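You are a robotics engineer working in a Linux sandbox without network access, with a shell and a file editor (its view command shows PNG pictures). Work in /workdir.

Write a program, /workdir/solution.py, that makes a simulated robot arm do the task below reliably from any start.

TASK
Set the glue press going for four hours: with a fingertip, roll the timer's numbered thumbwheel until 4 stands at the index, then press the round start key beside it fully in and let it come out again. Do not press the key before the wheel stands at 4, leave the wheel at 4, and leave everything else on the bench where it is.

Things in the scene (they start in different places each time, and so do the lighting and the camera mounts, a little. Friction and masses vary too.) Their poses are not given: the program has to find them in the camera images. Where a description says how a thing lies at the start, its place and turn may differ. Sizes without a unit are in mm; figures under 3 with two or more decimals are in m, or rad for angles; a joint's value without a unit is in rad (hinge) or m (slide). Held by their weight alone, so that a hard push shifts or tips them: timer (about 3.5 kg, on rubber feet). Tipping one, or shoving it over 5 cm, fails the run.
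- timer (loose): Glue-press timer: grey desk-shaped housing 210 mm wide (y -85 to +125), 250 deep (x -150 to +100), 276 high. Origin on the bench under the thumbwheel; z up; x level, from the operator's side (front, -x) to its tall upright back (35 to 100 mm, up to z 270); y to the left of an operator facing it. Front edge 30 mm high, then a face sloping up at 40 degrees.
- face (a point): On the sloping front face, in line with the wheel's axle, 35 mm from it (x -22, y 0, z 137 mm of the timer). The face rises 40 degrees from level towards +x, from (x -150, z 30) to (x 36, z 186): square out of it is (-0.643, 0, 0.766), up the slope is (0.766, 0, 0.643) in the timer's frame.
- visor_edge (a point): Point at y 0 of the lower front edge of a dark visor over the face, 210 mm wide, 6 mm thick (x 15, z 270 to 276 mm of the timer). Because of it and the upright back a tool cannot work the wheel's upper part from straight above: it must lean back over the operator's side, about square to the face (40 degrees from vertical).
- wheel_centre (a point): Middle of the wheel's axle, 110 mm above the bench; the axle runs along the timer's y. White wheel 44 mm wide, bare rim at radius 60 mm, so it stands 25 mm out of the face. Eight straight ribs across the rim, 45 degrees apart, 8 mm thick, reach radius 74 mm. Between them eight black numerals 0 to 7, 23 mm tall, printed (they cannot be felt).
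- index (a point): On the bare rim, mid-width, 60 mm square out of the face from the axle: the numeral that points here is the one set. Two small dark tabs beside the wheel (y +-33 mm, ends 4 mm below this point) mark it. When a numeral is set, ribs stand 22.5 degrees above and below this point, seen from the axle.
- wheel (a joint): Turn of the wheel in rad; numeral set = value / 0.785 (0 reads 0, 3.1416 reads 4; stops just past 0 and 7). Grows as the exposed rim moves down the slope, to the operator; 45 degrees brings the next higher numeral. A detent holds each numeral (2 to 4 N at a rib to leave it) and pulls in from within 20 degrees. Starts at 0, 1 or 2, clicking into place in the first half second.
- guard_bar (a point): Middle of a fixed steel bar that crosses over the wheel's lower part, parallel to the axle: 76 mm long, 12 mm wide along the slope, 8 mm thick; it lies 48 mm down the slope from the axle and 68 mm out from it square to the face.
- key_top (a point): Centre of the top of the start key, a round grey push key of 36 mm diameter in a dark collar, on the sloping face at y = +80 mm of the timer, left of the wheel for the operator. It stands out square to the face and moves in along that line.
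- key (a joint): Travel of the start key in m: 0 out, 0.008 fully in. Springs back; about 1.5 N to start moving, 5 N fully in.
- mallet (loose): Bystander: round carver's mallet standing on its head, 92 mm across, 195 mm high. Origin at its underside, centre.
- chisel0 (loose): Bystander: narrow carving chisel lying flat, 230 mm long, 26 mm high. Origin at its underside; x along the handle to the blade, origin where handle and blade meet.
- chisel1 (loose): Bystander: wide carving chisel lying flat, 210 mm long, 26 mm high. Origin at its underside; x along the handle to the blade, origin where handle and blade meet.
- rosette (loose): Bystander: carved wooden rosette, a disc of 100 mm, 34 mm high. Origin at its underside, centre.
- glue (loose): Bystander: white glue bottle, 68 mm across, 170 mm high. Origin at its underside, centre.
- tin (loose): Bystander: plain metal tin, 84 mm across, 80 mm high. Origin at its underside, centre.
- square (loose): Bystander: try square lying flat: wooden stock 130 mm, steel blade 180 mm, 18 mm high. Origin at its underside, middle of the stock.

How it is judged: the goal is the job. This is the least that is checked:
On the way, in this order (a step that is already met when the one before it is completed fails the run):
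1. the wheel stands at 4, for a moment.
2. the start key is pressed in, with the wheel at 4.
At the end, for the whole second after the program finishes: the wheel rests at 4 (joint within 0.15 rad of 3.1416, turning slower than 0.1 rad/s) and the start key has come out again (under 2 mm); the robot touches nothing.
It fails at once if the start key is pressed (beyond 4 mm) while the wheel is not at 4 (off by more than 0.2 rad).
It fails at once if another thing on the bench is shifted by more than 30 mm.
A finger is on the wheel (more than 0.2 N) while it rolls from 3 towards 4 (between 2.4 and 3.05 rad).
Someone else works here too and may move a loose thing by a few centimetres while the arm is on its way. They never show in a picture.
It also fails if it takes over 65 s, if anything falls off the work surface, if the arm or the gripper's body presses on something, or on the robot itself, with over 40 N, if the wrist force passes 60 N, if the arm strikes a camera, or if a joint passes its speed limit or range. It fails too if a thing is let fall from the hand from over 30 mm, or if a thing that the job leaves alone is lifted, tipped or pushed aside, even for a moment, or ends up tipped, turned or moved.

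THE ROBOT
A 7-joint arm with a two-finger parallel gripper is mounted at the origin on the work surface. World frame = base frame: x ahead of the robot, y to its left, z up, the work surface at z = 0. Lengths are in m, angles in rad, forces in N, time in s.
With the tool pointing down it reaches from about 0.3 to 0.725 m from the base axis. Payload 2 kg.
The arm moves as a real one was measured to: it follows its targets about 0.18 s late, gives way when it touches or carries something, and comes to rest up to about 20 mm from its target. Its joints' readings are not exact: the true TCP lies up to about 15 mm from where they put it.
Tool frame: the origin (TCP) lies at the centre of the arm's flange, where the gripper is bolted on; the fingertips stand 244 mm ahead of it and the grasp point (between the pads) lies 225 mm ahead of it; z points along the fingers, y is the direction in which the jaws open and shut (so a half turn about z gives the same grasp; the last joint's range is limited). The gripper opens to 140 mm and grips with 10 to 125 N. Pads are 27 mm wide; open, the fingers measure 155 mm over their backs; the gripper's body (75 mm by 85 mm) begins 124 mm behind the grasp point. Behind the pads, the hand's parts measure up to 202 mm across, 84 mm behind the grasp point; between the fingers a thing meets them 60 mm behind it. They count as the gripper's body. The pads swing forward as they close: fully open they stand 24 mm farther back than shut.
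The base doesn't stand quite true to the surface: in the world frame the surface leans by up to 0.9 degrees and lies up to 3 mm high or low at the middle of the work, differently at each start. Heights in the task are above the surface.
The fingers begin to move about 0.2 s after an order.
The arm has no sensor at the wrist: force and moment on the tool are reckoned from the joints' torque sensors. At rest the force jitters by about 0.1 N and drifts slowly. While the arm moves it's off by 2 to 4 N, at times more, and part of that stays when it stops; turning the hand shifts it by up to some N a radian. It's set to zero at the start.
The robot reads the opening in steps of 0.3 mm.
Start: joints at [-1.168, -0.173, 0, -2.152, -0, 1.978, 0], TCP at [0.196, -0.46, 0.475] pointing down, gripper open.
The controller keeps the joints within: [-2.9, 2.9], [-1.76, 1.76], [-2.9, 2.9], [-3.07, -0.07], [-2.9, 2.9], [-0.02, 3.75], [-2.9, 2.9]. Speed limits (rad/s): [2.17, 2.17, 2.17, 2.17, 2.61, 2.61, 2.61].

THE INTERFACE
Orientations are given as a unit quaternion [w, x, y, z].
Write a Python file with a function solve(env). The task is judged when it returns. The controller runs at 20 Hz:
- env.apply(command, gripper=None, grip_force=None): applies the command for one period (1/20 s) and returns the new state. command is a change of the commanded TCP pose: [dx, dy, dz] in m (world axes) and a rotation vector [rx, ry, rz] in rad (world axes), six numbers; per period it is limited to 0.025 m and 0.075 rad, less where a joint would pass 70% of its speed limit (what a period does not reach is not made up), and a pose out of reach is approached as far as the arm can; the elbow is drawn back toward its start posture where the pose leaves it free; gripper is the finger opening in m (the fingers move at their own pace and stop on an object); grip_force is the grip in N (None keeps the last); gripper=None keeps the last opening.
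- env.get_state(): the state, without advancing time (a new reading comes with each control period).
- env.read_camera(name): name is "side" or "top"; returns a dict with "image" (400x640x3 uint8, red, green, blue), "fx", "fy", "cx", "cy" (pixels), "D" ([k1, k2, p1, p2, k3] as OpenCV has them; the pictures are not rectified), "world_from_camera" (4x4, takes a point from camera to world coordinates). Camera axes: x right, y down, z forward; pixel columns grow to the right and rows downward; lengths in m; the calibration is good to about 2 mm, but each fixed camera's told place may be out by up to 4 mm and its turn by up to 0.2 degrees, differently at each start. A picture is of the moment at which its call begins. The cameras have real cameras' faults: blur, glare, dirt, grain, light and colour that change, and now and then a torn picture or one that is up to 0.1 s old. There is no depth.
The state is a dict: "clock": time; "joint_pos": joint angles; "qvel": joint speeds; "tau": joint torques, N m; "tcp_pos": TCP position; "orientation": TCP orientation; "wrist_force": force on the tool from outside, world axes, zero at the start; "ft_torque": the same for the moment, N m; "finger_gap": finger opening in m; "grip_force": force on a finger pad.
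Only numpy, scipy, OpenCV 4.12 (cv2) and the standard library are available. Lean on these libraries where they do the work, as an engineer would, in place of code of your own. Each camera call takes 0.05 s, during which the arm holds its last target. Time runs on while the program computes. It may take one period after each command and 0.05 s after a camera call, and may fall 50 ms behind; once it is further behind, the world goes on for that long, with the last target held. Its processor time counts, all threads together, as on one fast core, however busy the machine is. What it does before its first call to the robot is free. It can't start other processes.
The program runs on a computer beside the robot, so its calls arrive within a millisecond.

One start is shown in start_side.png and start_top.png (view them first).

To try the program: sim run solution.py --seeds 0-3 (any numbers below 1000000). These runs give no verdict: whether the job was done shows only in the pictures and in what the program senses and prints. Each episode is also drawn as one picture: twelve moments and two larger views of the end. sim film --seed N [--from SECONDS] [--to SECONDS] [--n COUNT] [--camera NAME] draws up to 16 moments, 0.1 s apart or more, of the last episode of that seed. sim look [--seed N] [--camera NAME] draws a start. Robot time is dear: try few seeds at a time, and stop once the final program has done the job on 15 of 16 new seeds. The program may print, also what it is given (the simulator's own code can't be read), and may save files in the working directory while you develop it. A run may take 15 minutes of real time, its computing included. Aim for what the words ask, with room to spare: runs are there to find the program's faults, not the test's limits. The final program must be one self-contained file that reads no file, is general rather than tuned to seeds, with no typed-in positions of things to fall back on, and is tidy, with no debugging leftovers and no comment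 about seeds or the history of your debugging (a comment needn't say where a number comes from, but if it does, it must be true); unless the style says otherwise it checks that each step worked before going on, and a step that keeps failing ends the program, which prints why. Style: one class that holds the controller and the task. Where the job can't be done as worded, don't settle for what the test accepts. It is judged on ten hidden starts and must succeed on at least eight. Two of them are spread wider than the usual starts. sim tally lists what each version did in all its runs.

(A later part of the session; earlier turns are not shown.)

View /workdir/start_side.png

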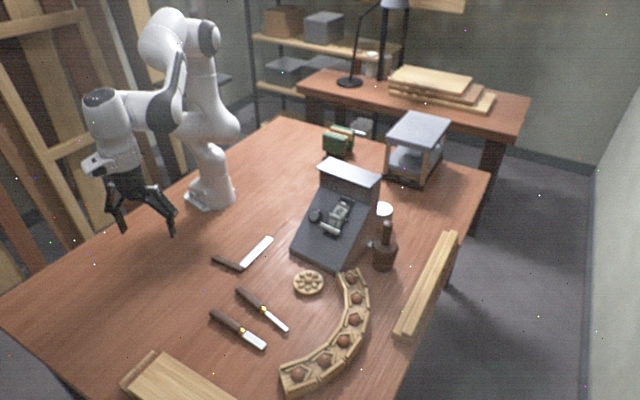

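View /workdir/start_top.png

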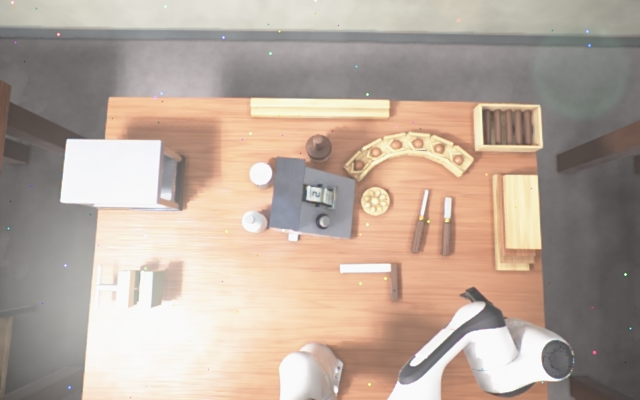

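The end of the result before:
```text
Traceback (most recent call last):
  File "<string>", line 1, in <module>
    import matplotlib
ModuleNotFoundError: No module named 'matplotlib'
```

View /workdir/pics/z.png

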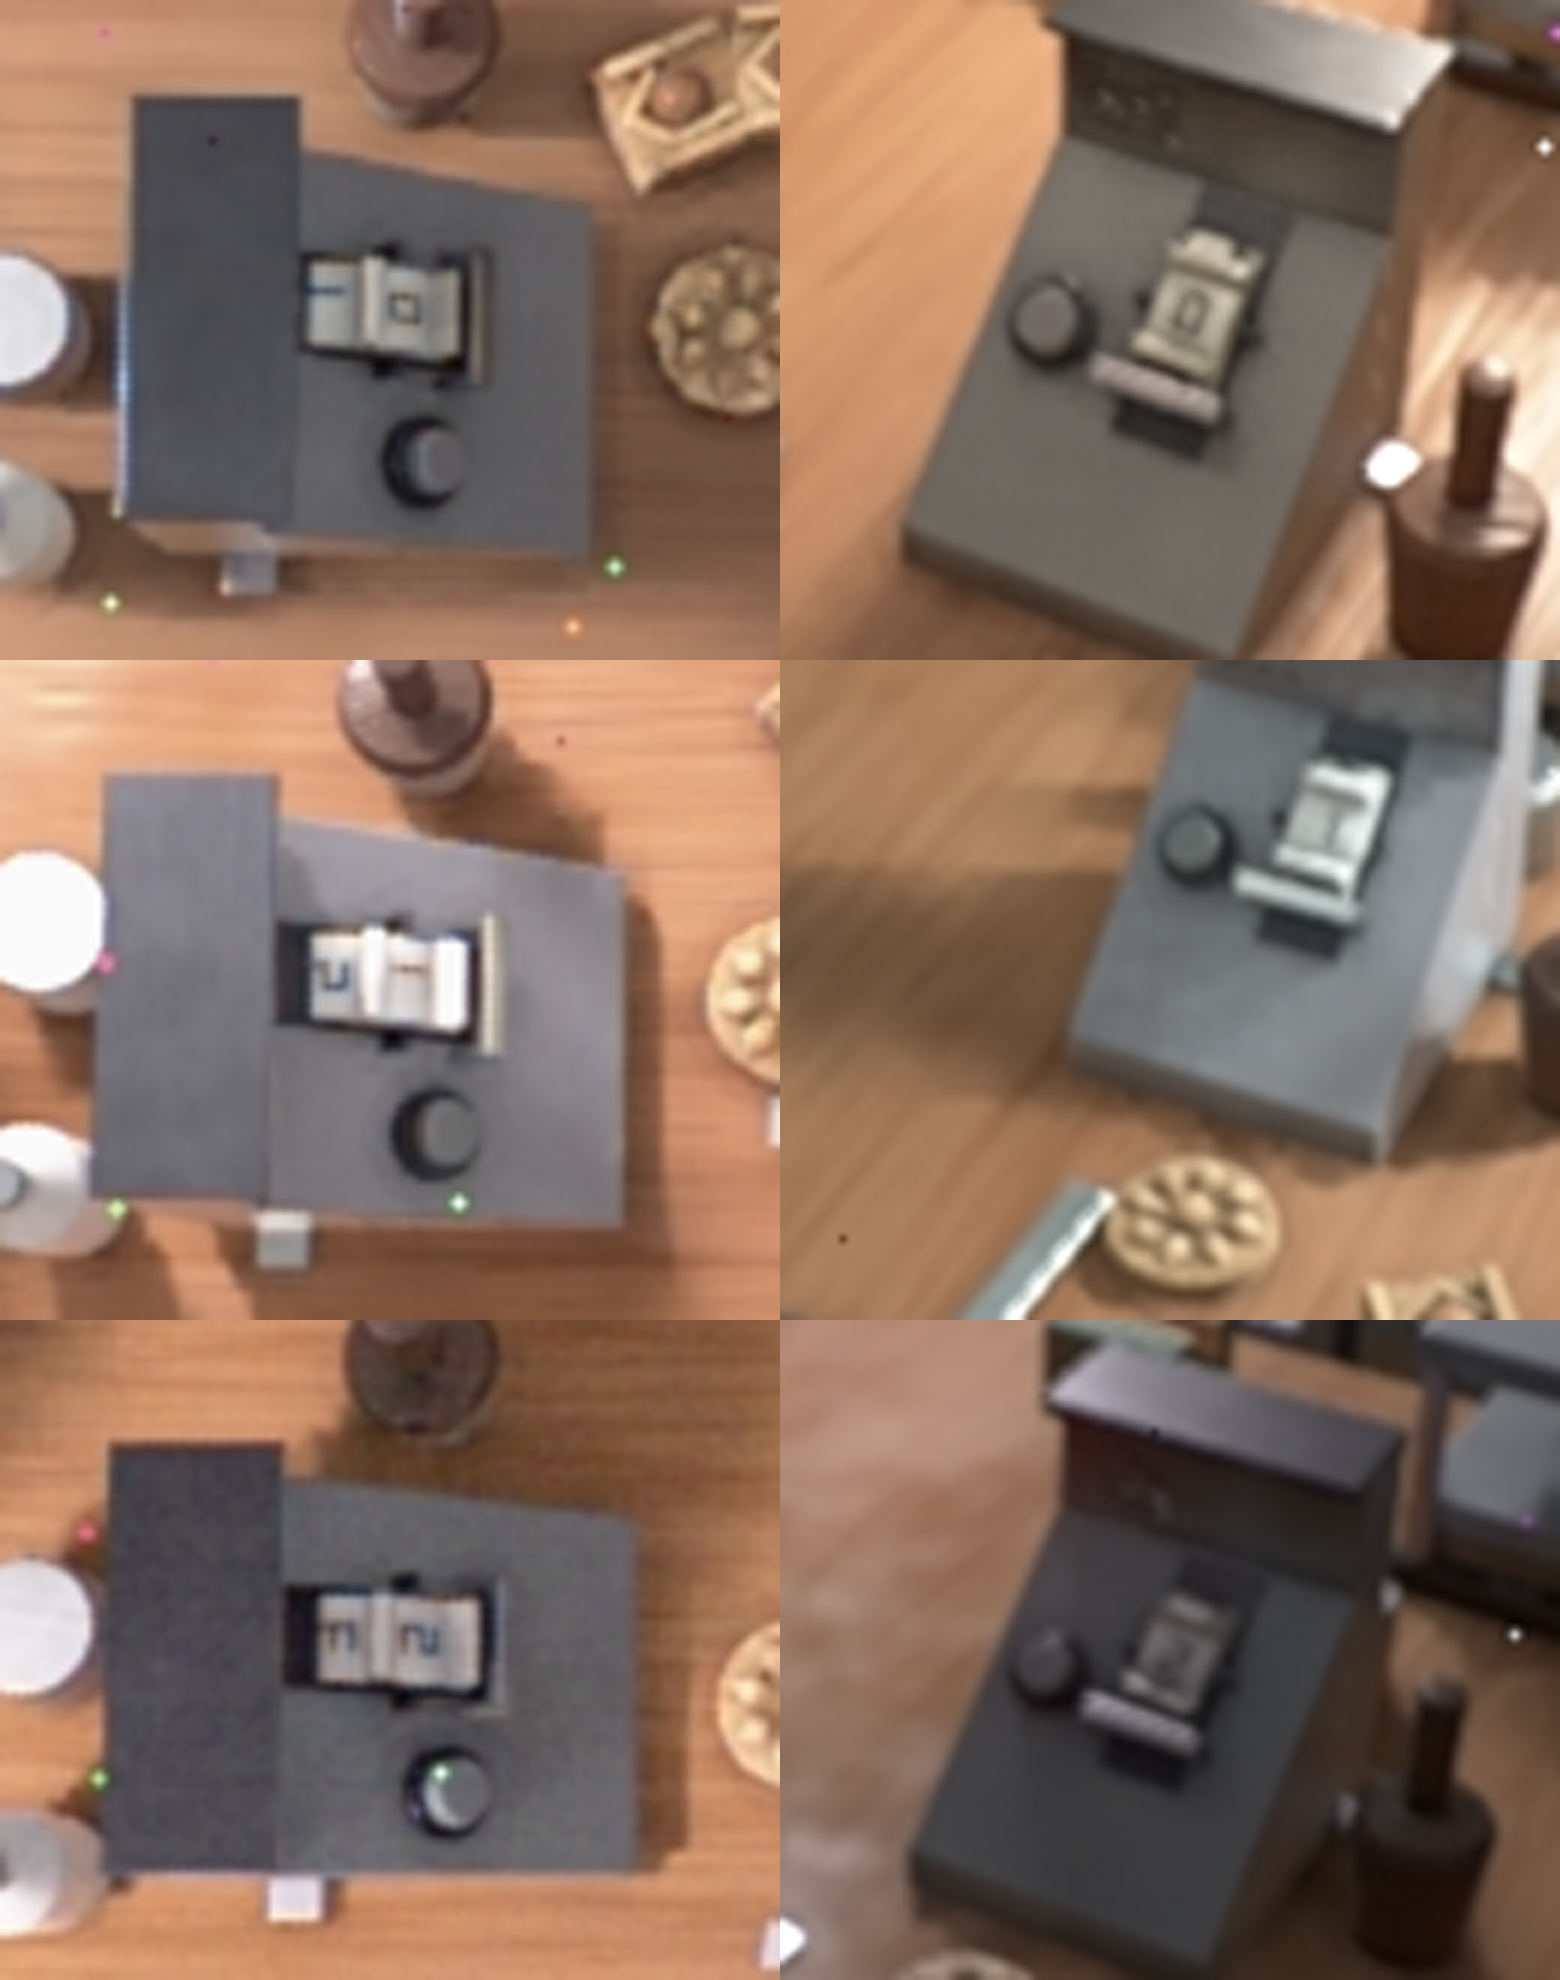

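```bash
cd /workdir; cat > dev/vis.py <<'E'
import numpy as np, cv2, pickle, glob, time
from scipy.optimize import least_squares
from scipy.spatial.transform import Rotation as Rot
SL=np.radians(40)
UP=np.array([np.cos(SL),0,np.sin(SL)]); OUT=np.array([-np.sin(SL),0,np.cos(SL)]); LEFT=np.array([0,1.,0])
AX=np.array([0,0,.11]); FACE=np.array([UP,LEFT,OUT])
def fp(p): return AX+np.asarray(p)@FACE
def place(pose,p):
    c,s=np.cos(pose[3]),np.sin(pose[3])
    return np.asarray(p)@np.array([[c,s,0],[-s,c,0],[0,0,1]])+pose[:3]
def project(cam,P):
    T=cam['world_from_camera']; q=(P-T[:3,3])@T[:3,:3]
    x,y=q[...,0]/q[...,2],q[...,1]/q[...,2]; k1,k2,p1,p2,k3=cam['D']; r=x*x+y*y
    g=1+r*(k1+r*(k2+r*k3))
    return np.stack([cam['fx']*(x*g+2*p1*x*y+p2*(r+2*x*x))+cam['cx'],cam['fy']*(y*g+p1*(r+2*y*y)+2*p2*x*y)+cam['cy']],-1)
def sample(im,uv):
    uv=uv.astype(np.float32); sh=uv.shape[:-1]
    o=cv2.remap(im,uv.reshape(-1,sh[-1],2),None,cv2.INTER_LINEAR,borderMode=cv2.BORDER_REPLICATE)
    return o.reshape(sh+im.shape[2:])
def load(f):
    d=pickle.load(open(f,'rb')); o={}
    for c in ('top','side'):
        o[c]=dict(d[c][0]); o[c]['image']=np.median([x['image'] for x in d[c][:3]],0).astype(np.float32)
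    return o
def coarse(cam):
    im=cv2.GaussianBlur(cam['image'],(0,0),1.5)
    warm=(im[...,0]-im[...,2])/(im.sum(2)+30)
    lum=np.log(im.mean(2)+10)
    # outline in/out pairs
    def loop(c,n): 
        return np.concatenate([np.linspace(a,b,n+2)[1:-1] for a,b in c])
    zf=lambda x:.03+(x+.15)*np.tan(SL)
    def ring(m):
        l,r,f,b=.125+m,-.085-m,-.15-m,.1+m
        return loop([((-.15,l,.03),(0,l,zf(0))),((-.15,r,.03),(0,r,zf(0))),((f,-.085,.03),(f,.125,.03)),((b,-.085,.276),(b,.125,.276)),((.015,l,.276),(.1,l,.276)),((.015,r,.276),(.1,r,.276))],4)
    inn,out=ring(-.018),ring(.02)
    wheel=fp([(s,y,.064) for s in(-.01,.01,.03) for y in (-.01,.01)])
    around=fp([(s,y,.035) for s in(-.03,0,.03) for y in (-.055,.047)])
    X,Y=np.meshgrid(np.arange(.25,.85,.0125),np.arange(-.45,.45,.0125)); G=np.stack([X.ravel(),Y.ravel(),0*X.ravel()],1)
    best=[]
    for yaw in np.radians(np.arange(0,360,8)):
        g=lambda img,p: sample(img,project(cam,(G[None]+place([0,0,0,yaw],p)[:,None]).astype(np.float32)))
        wi=g(warm,inn)
        s=np.clip(g(warm,out)-wi,-.06,.06).mean(0)/.06-wi.std(0)/.1+.5*np.clip(g(lum,wheel).mean(0)-g(lum,around).mean(0),-.4,.4)/.4
        i=s.argmax(); best.append((s[i],*G[i],yaw))
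    best.sort(reverse=True)
    return best
def segs():
    zf=lambda x:.03+(x+.15)*np.tan(SL)
    E=[((.015,-.085,.276),(.015,.125,.276),6,'b'),((.1,-.085,.276),(.1,.125,.276),6,'b'),
       ((.015,-.085,.276),(.1,-.085,.276),3,'b'),((.015,.125,.276),(.1,.125,.276),3,'b'),
       ((-.15,-.085,.03),(0,-.085,zf(0)),6,'b'),((-.15,.125,.03),(0,.125,zf(0)),6,'b'),
       ((-.15,-.085,.03),(-.15,.125,.03),6,'top'),((-.15,-.085,0.002),(-.15,.125,0.002),6,'side')]
    o={'top':[],'side':[]}
    for a,b,n,w in E:
        p=np.linspace(a,b,5*n+4)[2:-2].reshape(n,5,3)
        for c in o:
            if w in('b',c): o[c].append(p)
    return {c:np.concatenate(v) for c,v in o.items()}
SEG=segs()
def refine(v,pose,cams=('top','side')):
    x=np.r_[pose,np.zeros(4)]
    ims={c:np.sqrt(v[c]['image']+5) for c in cams}
    for rng in (7,4,2.5,2):
        obs=[]
        for k,c in enumerate(cams):
            uv=project(v[c],place(x[:4],SEG[c]))+x[4+2*k:6+2*k]
            t=uv[:,-1]-uv[:,0]; t/=np.linalg.norm(t,axis=1)[:,None]; n=t[:,::-1]*[1,-1]
            d=np.arange(-rng-1,rng+1.01,.25)
            pr=sample(ims[c],uv[:,:,None]+n[:,None,None]*d[:,None]).mean(1)
            g=pr[:,8:]-pr[:,:-8]; d=d[4:-4]
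            g=np.linalg.norm(g-.6*g.mean(2,keepdims=True),axis=2)
            i=(g*np.exp(-.5*(d/rng)**2)).argmax(1)
            w=np.clip(g[np.arange(len(i)),i]/1.,0,1)
            obs.append((n,(uv[:,2]*n).sum(1)+d[i],w))
        def res(x):
            r=[(((project(v[c],place(x[:4],SEG[c][:,2]))+x[4+2*k:6+2*k])*obs[k][0]).sum(1)-obs[k][1])*obs[k][2] for k,c in enumerate(cams)]
            return np.r_[np.concatenate(r),x[4:]*.25,x[2]*80]
        s=least_squares(res,x,loss='cauchy',f_scale=rng/4,x_scale=[.003]*3+[.02]+[1]*4,max_nfev=12); x=s.x
    return x,np.mean(np.abs(s.fun[:-5])<.7)
if __name__=='__main__':
    P=[];tiles=[]
    for f in sorted(glob.glob('data/g_*.pkl')):
        v=load(f); t=time.time(); b=coarse(v['top']); t1=time.time()
        x,q=refine(v,np.array(b[0][1:])); P.append(x)
        alt=next(a for a in b if abs((a[4]-b[0][4]+np.pi)%(2*np.pi)-np.pi)>.5)
        print(np.round(b[0],3),round(alt[0],2),np.round(x,4),round(q,2),round(t1-t,2),round(time.time()-t1,2))
        r=[]
        for k,c in enumerate(('top','side')):
            uv=project(v[c],place(x[:4],SEG[c].reshape(-1,3)))+x[4+2*k:6+2*k]; o=(uv.mean(0)-60).astype(int)
            im=cv2.resize(v[c]['image'][o[1]:o[1]+120,o[0]:o[0]+120,::-1].astype('uint8'),None,fx=2.5,fy=2.5,interpolation=cv2.INTER_CUBIC)
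            for p in uv[::2]: cv2.circle(im,tuple(np.round((p-o+.5)*2.5-.5).astype(int)),1,(0,255,0),-1)
            r.append(im)
        tiles.append(np.hstack(r))
    np.save('data/poses.npy',P); tiles+= [tiles[0]*0]*2
    cv2.imwrite('pics/fit.png',np.vstack([np.hstack(tiles[i:i+3]) for i in range(0,18,3)]))
E
python3 dev/vis.py
```

View /workdir/pics/fit.png

```text
[1.089 0.5   0.125 0.    1.257] 0.63 [ 5.1120e-01  1.1950e-01  2.9000e-03  1.2635e+00 -3.3833e+00 -1.4080e-01
  3.8300e-01 -1.9106e+00] 0.88 0.34 0.03
[1.358 0.438 0.263 0.    2.234] 1.03 [ 4.4780e-01  2.6110e-01 -1.0000e-03  2.1950e+00 -1.8878e+00  1.4982e+00
 -1.6400e-01  7.7100e-01] 0.97 0.33 0.02
[1.343 0.588 0.025 0.    1.536] 1.07 [ 0.5757  0.016  -0.0086  1.5918 -1.293  -2.7748  3.7289 -0.9047] 0.93 0.34 0.03
[1.342 0.563 0.15  0.    1.396] 0.88 [ 0.5639  0.1526 -0.0044  1.3913 -0.2015 -1.0651  0.7352 -0.6043] 0.89 0.34 0.02
[1.444 0.513 0.075 0.    1.676] 1.14 [ 0.5108  0.0706 -0.0058  1.6291 -1.9096 -0.7043  0.6536 -1.8212] 0.94 0.33 0.03
[1.446 0.588 0.05  0.    0.977] 0.99 [ 0.5914  0.0647 -0.007   0.9799  3.482   0.6589 -1.2028 -1.1522] 0.89 0.35 0.03
[1.352 0.525 0.163 0.    1.536] 0.83 [ 5.2530e-01  1.6300e-01  1.0000e-04  1.5863e+00  1.4384e+00  1.0528e+00
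 -1.9250e-01  4.8900e-02] 0.96 0.34 0.02
[1.305 0.575 0.075 0.    1.396] 0.91 [ 0.5813  0.0759 -0.0031  1.3817 -0.3228  0.2077 -2.2953 -1.3978] 0.83 0.33 0.03
[1.37  0.563 0.138 0.    1.676] 1.17 [ 5.6310e-01  1.2400e-01  2.7000e-03  1.7247e+00 -3.6456e+00  2.2950e-01
  1.3383e+00 -1.9782e+00] 0.85 0.34 0.04
[1.353 0.538 0.213 0.    1.676] 0.99 [ 0.5372  0.2103 -0.0064  1.7381 -1.4905  0.2252 -0.1993 -1.1967] 0.83 0.34 0.03
[1.381 0.613 0.    0.    1.396] 1.04 [ 6.1900e-01 -8.0000e-03 -1.8000e-03  1.4024e+00 -2.1368e+00  1.2834e+00
  3.6470e-01 -3.9325e+00] 1.0 0.34 0.03
[1.026 0.5   0.175 0.    1.676] 0.86 [4.9770e-01 1.7670e-01 1.3000e-03 1.6176e+00 1.4584e+00 5.7410e-01
 1.0000e-02 1.7484e+00] 0.96 0.33 0.02
[1.186 0.5   0.15  0.    1.676] 0.92 [  0.5165   0.1123   0.0263   1.7023 -11.3993   7.6023  -1.7624  -0.0219] 0.82 0.37 0.04
[1.369 0.563 0.175 0.    1.536] 1.05 [ 0.5508  0.1829  0.004   1.5792  1.1711 -3.11    0.1191  2.1594] 0.9 0.36 0.03
[1.401 0.513 0.    0.    1.955] 0.8 [ 5.1110e-01  1.6000e-03  1.2400e-02  1.9549e+00 -1.9466e+00 -1.1400e-02
  8.6210e-01  4.5707e+00] 0.93 0.35 0.03
[1.37  0.525 0.013 0.    1.257] 0.92 [ 0.5285  0.0126 -0.0072  1.3114 -1.2392 -1.1557  1.1926 -0.6735] 0.89 0.35 0.03
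```

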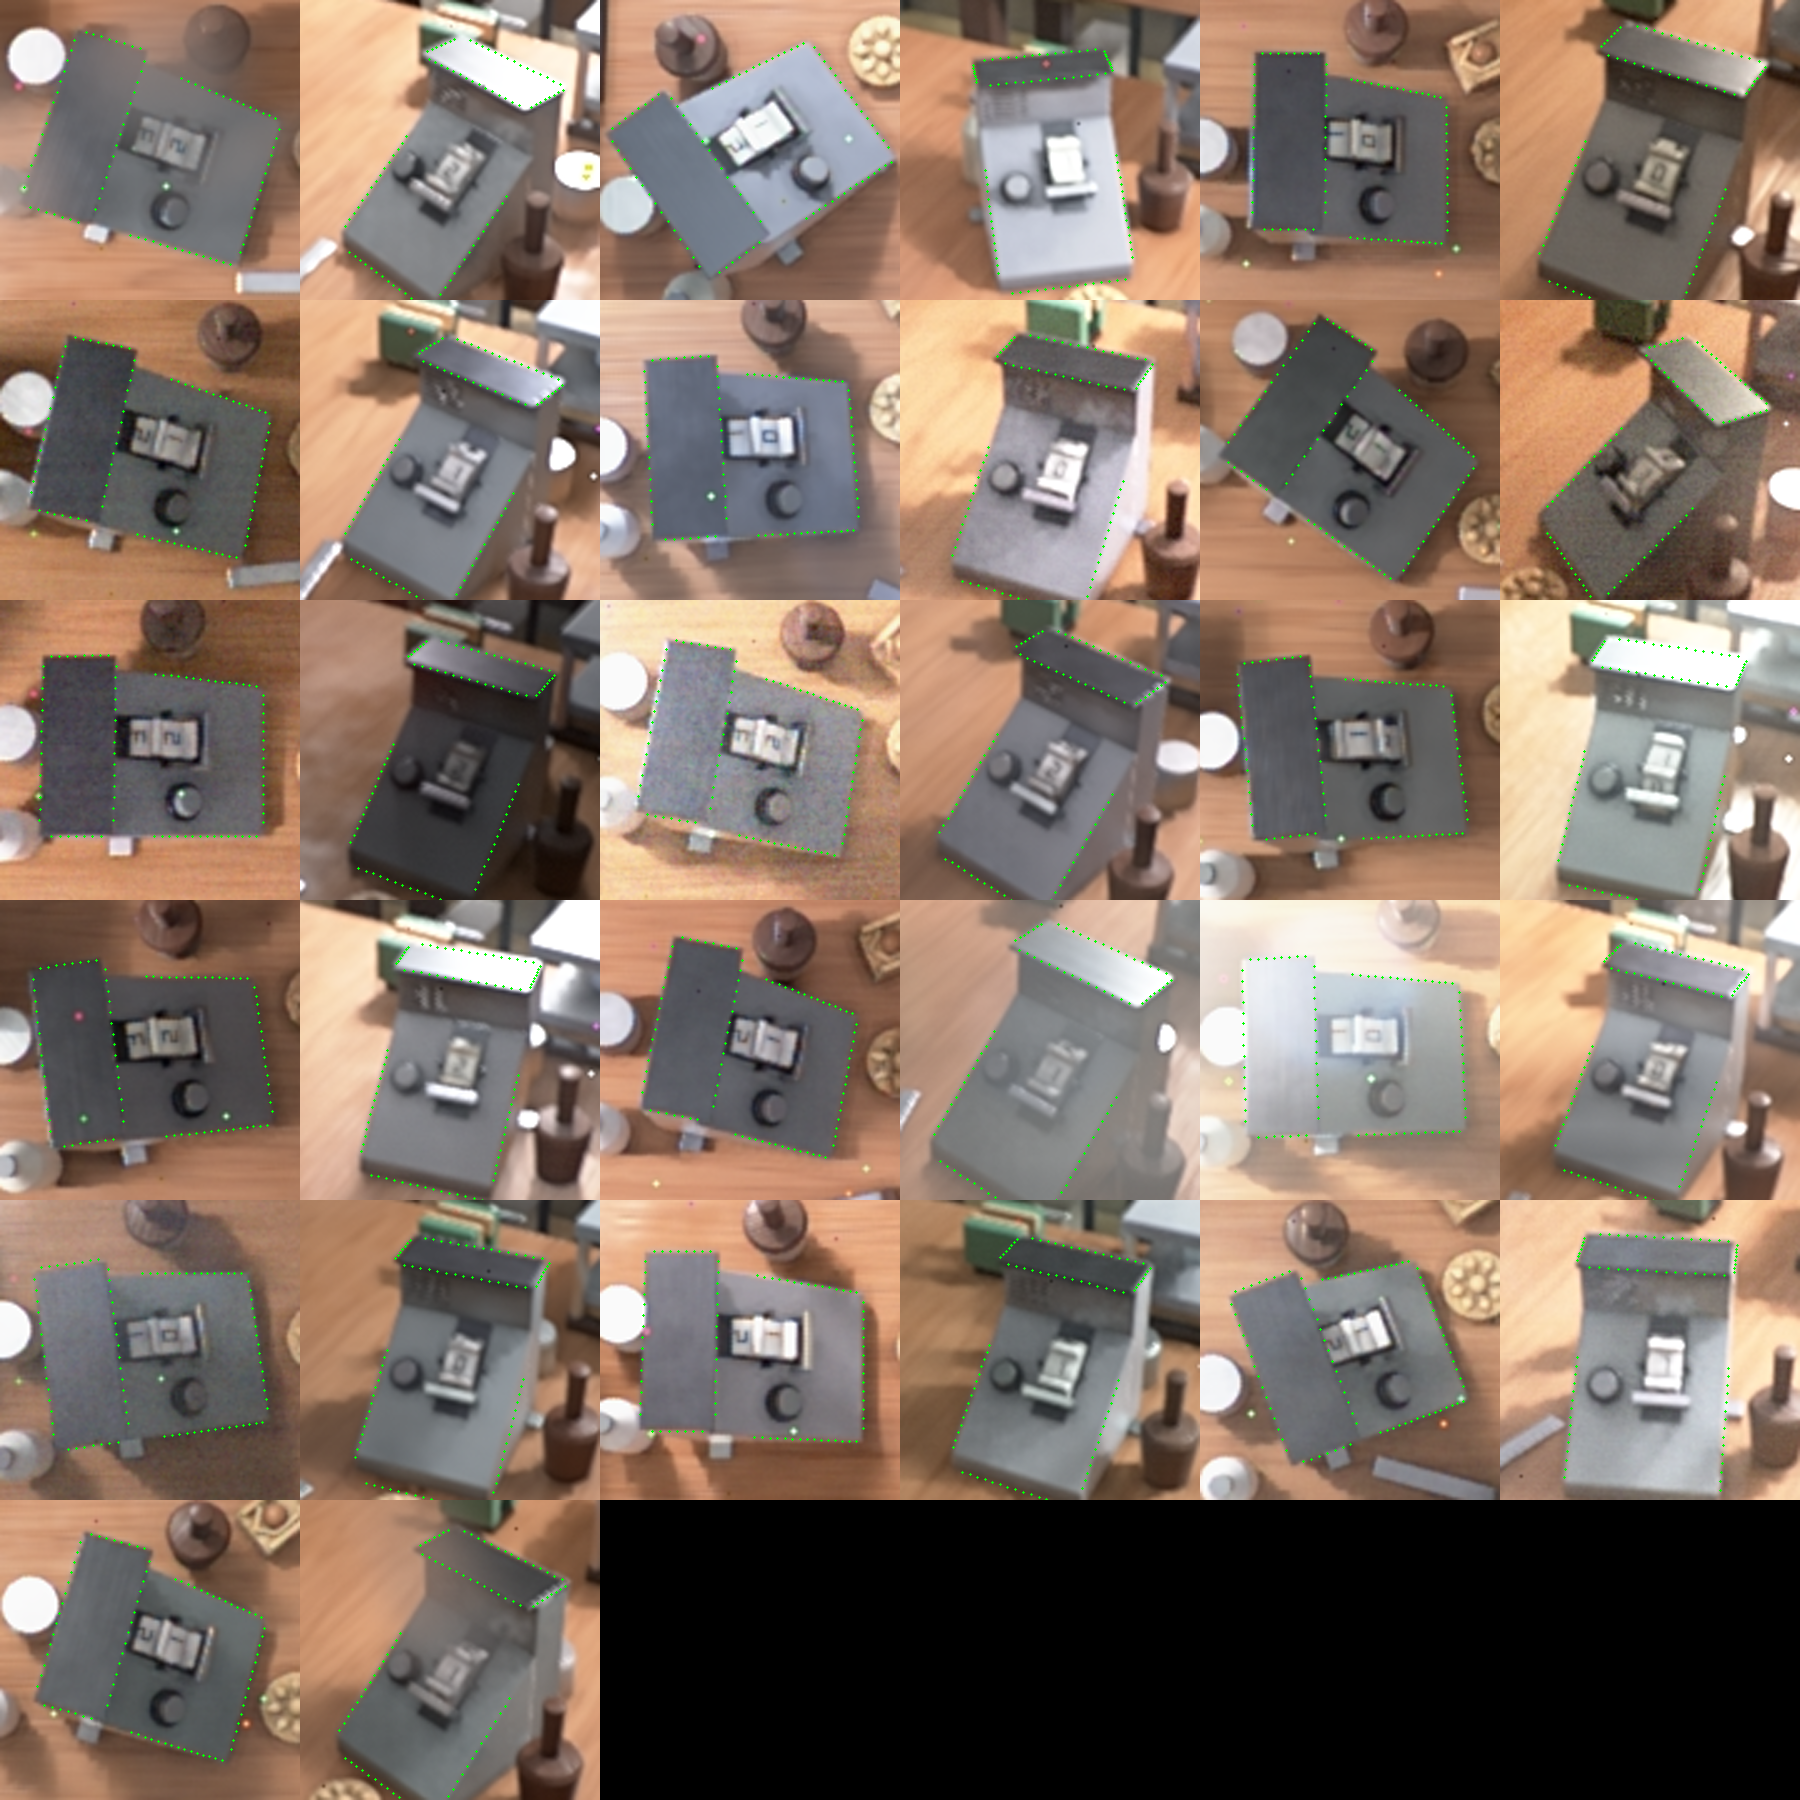

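```bash
cd /workdir; python3 - <<'E'
s=open('dev/vis.py').read()
s=s.replace("return np.r_[np.concatenate(r),x[4:]*.25,x[2]*80]","r=np.concatenate(r); f=rng/4\n            return np.r_[np.sign(r)*f*np.sqrt(np.log1p((r/f)**2)),x[4:]*.6,x[2]*250]")
s=s.replace("loss='cauchy',f_scale=rng/4,","").replace("((-.15,-.085,0.002),(-.15,.125,0.002),6,'side')","((-.15,-.085,0.002),(-.15,.125,0.002),4,'side')")
open('dev/vis.py','w').write(s)
E
python3 dev/vis.py | cut -c1-200
cat > dev/rect.py <<'E'
from vis import *
np.set_printoptions(suppress=True,precision=4,linewidth=200)
P=np.load('data/poses.npy'); print(P)
fs=sorted(glob.glob('data/g_*.pkl'))
S,Y=np.meshgrid(np.arange(.1,-.1,-.0005),np.arange(.125,-.06,-.0005),indexing='ij')
rows=[]
for k,c in enumerate(('top','side')):
    r=[]
    for n in (.035,.043,.051,.06):
        acc=0
        for f,x in zip(fs,P):
            v=load(f); im=sample(v[c]['image'].mean(2),project(v[c],place(x[:4],fp(np.stack([S,Y,S*0+n],-1))))+x[4+2*k:6+2*k])
            im=np.log(im); acc=acc+(im-np.median(im))/im.std()/16
        im=cv2.cvtColor(np.clip(110+acc*55,0,255).astype('uint8'),cv2.COLOR_GRAY2BGR)
        for s in range(0,400,40): im[s,::4]=(0,255,0) if s!=200 else (0,0,255)
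        for y in range(10,370,40): im[::4,y]=(0,255,0) if y not in(250,90) else (0,0,255)
        r.append(im)
    rows.append(np.hstack(r))
cv2.imwrite('pics/rect.png',cv2.resize(np.vstack(rows),None,fx=1.3,fy=1.3))
A,Y=np.meshgrid(np.arange(.06,-.03,-.0005)/.06,np.arange(.03,-.03,-.0005),indexing='ij')
rows=[]
for k,c in enumerate(('top','side')):
    r=[]
    for f,x in zip(fs,P):
        v=load(f); im=sample(v[c]['image'],project(v[c],place(x[:4],fp(np.stack([.06*np.sin(A),Y,.06*np.cos(A)],-1))))+x[4+2*k:6+2*k])
        r.append(cv2.normalize(im[...,::-1].copy(),None,0,255,cv2.NORM_MINMAX).astype('uint8'))
    rows+= [np.hstack(r[:8]),np.hstack(r[8:])]
cv2.imwrite('pics/num.png',cv2.resize(np.vstack(rows),None,fx=1.6,fy=1.6))
E
python3 dev/rect.py
```

View /workdir/pics/rect.png

View /workdir/pics/num.png

```text
[1.089 0.5   0.125 0.    1.257] 0.63 [ 5.1040e-01  1.2890e-01  1.1000e-03  1.2633e+00 -4.3310e-01 -4.5490e-01
 -5.5940e-01 -1.0048e+00] 0.97 0.41 0.08
[1.358 0.438 0.263 0.    2.234] 1.03 [ 4.4520e-01  2.6430e-01 -1.4000e-03  2.1935e+00 -8.0810e-01  5.7650e-01
  1.9800e-02  1.1118e+00] 1.0 0.38 0.05
[1.343 0.588 0.025 0.    1.536] 1.07 [ 0.5843  0.0198 -0.0024  1.5942 -0.1068  0.2199  0.7608  0.3885] 0.96 0.4 0.05
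[1.342 0.563 0.15  0.    1.396] 0.88 [ 5.6620e-01  1.5290e-01 -1.1000e-03  1.3925e+00 -8.4900e-02 -2.6780e-01
  7.9000e-02  2.6000e-02] 1.0 0.4 0.04
[1.444 0.513 0.075 0.    1.676] 1.14 [ 5.1190e-01  7.4800e-02 -1.1000e-03  1.6307e+00 -3.6910e-01 -1.7430e-01
 -1.0530e-01 -1.9110e-01] 0.97 0.37 0.06
[1.446 0.588 0.05  0.    0.977] 0.99 [ 5.894e-01  5.480e-02 -3.000e-04  9.828e-01  5.345e-01  3.105e-01
  1.724e-01 -6.653e-01] 0.96 0.37 0.04
[1.352 0.525 0.163 0.    1.536] 0.83 [ 5.2380e-01  1.6030e-01  3.0000e-04  1.5845e+00  6.6150e-01  5.1250e-01
  5.6950e-01 -9.0200e-02] 0.97 0.37 0.04
[1.305 0.575 0.075 0.    1.396] 0.91 [ 5.7730e-01  7.4900e-02  3.0000e-04  1.3785e+00 -5.1490e-01 -7.1020e-01
 -1.1660e+00 -4.2940e-01] 0.97 0.37 0.04
[1.37  0.563 0.138 0.    1.676] 1.17 [ 5.6210e-01  1.3530e-01  3.0000e-04  1.7196e+00 -2.4040e-01 -1.4760e-01
  6.8700e-02 -4.4370e-01] 0.93 0.42 0.05
[1.353 0.538 0.213 0.    1.676] 0.99 [ 0.5363  0.2123 -0.002   1.7378 -0.6244  0.099  -0.2471  0.0154] 0.9 0.38 0.06
[1.381 0.613 0.    0.    1.396] 1.04 [ 6.1470e-01 -6.0000e-04  1.1000e-03  1.3973e+00  1.3740e-01  1.7150e-01
  3.6290e-01 -1.6768e+00] 1.0 0.38 0.03
[1.026 0.5   0.175 0.    1.676] 0.86 [ 4.9760e-01  1.7300e-01 -5.0000e-04  1.6196e+00  2.4920e-01  4.9680e-01
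  4.1600e-01  8.2990e-01] 0.99 0.43 0.05
[1.186 0.5   0.15  0.    1.676] 0.92 [ 4.915e-01  1.499e-01  3.000e-04  1.693e+00 -3.346e-01 -8.517e-01
 -9.655e-01 -7.626e-01] 1.0 0.42 0.06
[1.369 0.563 0.175 0.    1.536] 1.05 [ 5.5740e-01  1.8020e-01  8.0000e-04  1.5802e+00  1.1170e-01 -1.1170e+00
 -1.0514e+00  5.3710e-01] 0.99 0.42 0.05
[1.401 0.513 0.    0.    1.955] 0.8 [ 5.1160e-01  6.0000e-03 -6.0000e-04  1.9591e+00 -4.4340e-01 -1.6480e-01
 -1.4450e-01  1.6197e+00] 0.97 0.42 0.06
[1.37  0.525 0.013 0.    1.257] 0.92 [ 5.3140e-01  1.4800e-02 -1.9000e-03  1.3138e+00 -6.4430e-01 -6.0000e-04
  1.7020e-01  6.4120e-01] 0.93 0.42 0.07
[[ 0.5104  0.1289  0.0011  1.2633 -0.4331 -0.4549 -0.5594 -1.0048]
 [ 0.4452  0.2643 -0.0014  2.1935 -0.8081  0.5765  0.0198  1.1118]
 [ 0.5843  0.0198 -0.0024  1.5942 -0.1068  0.2199  0.7608  0.3885]
 [ 0.5662  0.1529 -0.0011  1.3925 -0.0849 -0.2678  0.079   0.026 ]
 [ 0.5119  0.0748 -0.0011  1.6307 -0.3691 -0.1743 -0.1053 -0.1911]
 [ 0.5894  0.0548 -0.0003  0.9828  0.5345  0.3105  0.1724 -0.6653]
 [ 0.5238  0.1603  0.0003  1.5845  0.6615  0.5125  0.5695 -0.0902]
 [ 0.5773  0.0749  0.0003  1.3785 -0.5149 -0.7102 -1.166  -0.4294]
 [ 0.5621  0.1353  0.0003  1.7196 -0.2404 -0.1476  0.0687 -0.4437]
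 [ 0.5363  0.2123 -0.002   1.7378 -0.6244  0.099  -0.2471  0.0154]
 [ 0.6147 -0.0006  0.0011  1.3973  0.1374  0.1715  0.3629 -1.6768]
 [ 0.4976  0.173  -0.0005  1.6196  0.2492  0.4968  0.416   0.8299]
 [ 0.4915  0.1499  0.0003  1.693  -0.3346 -0.8517 -0.9655 -0.7626]
 [ 0.5574  0.1802  0.0008  1.5802  0.1117 -1.117  -1.0514  0.5371]
 [ 0.5116  0.006  -0.0006  1.9591 -0.4434 -0.1648 -0.1445  1.6197]
 [ 0.5314  0.0148 -0.0019  1.3138 -0.6443 -0.0006  0.1702  0.6412]]
```

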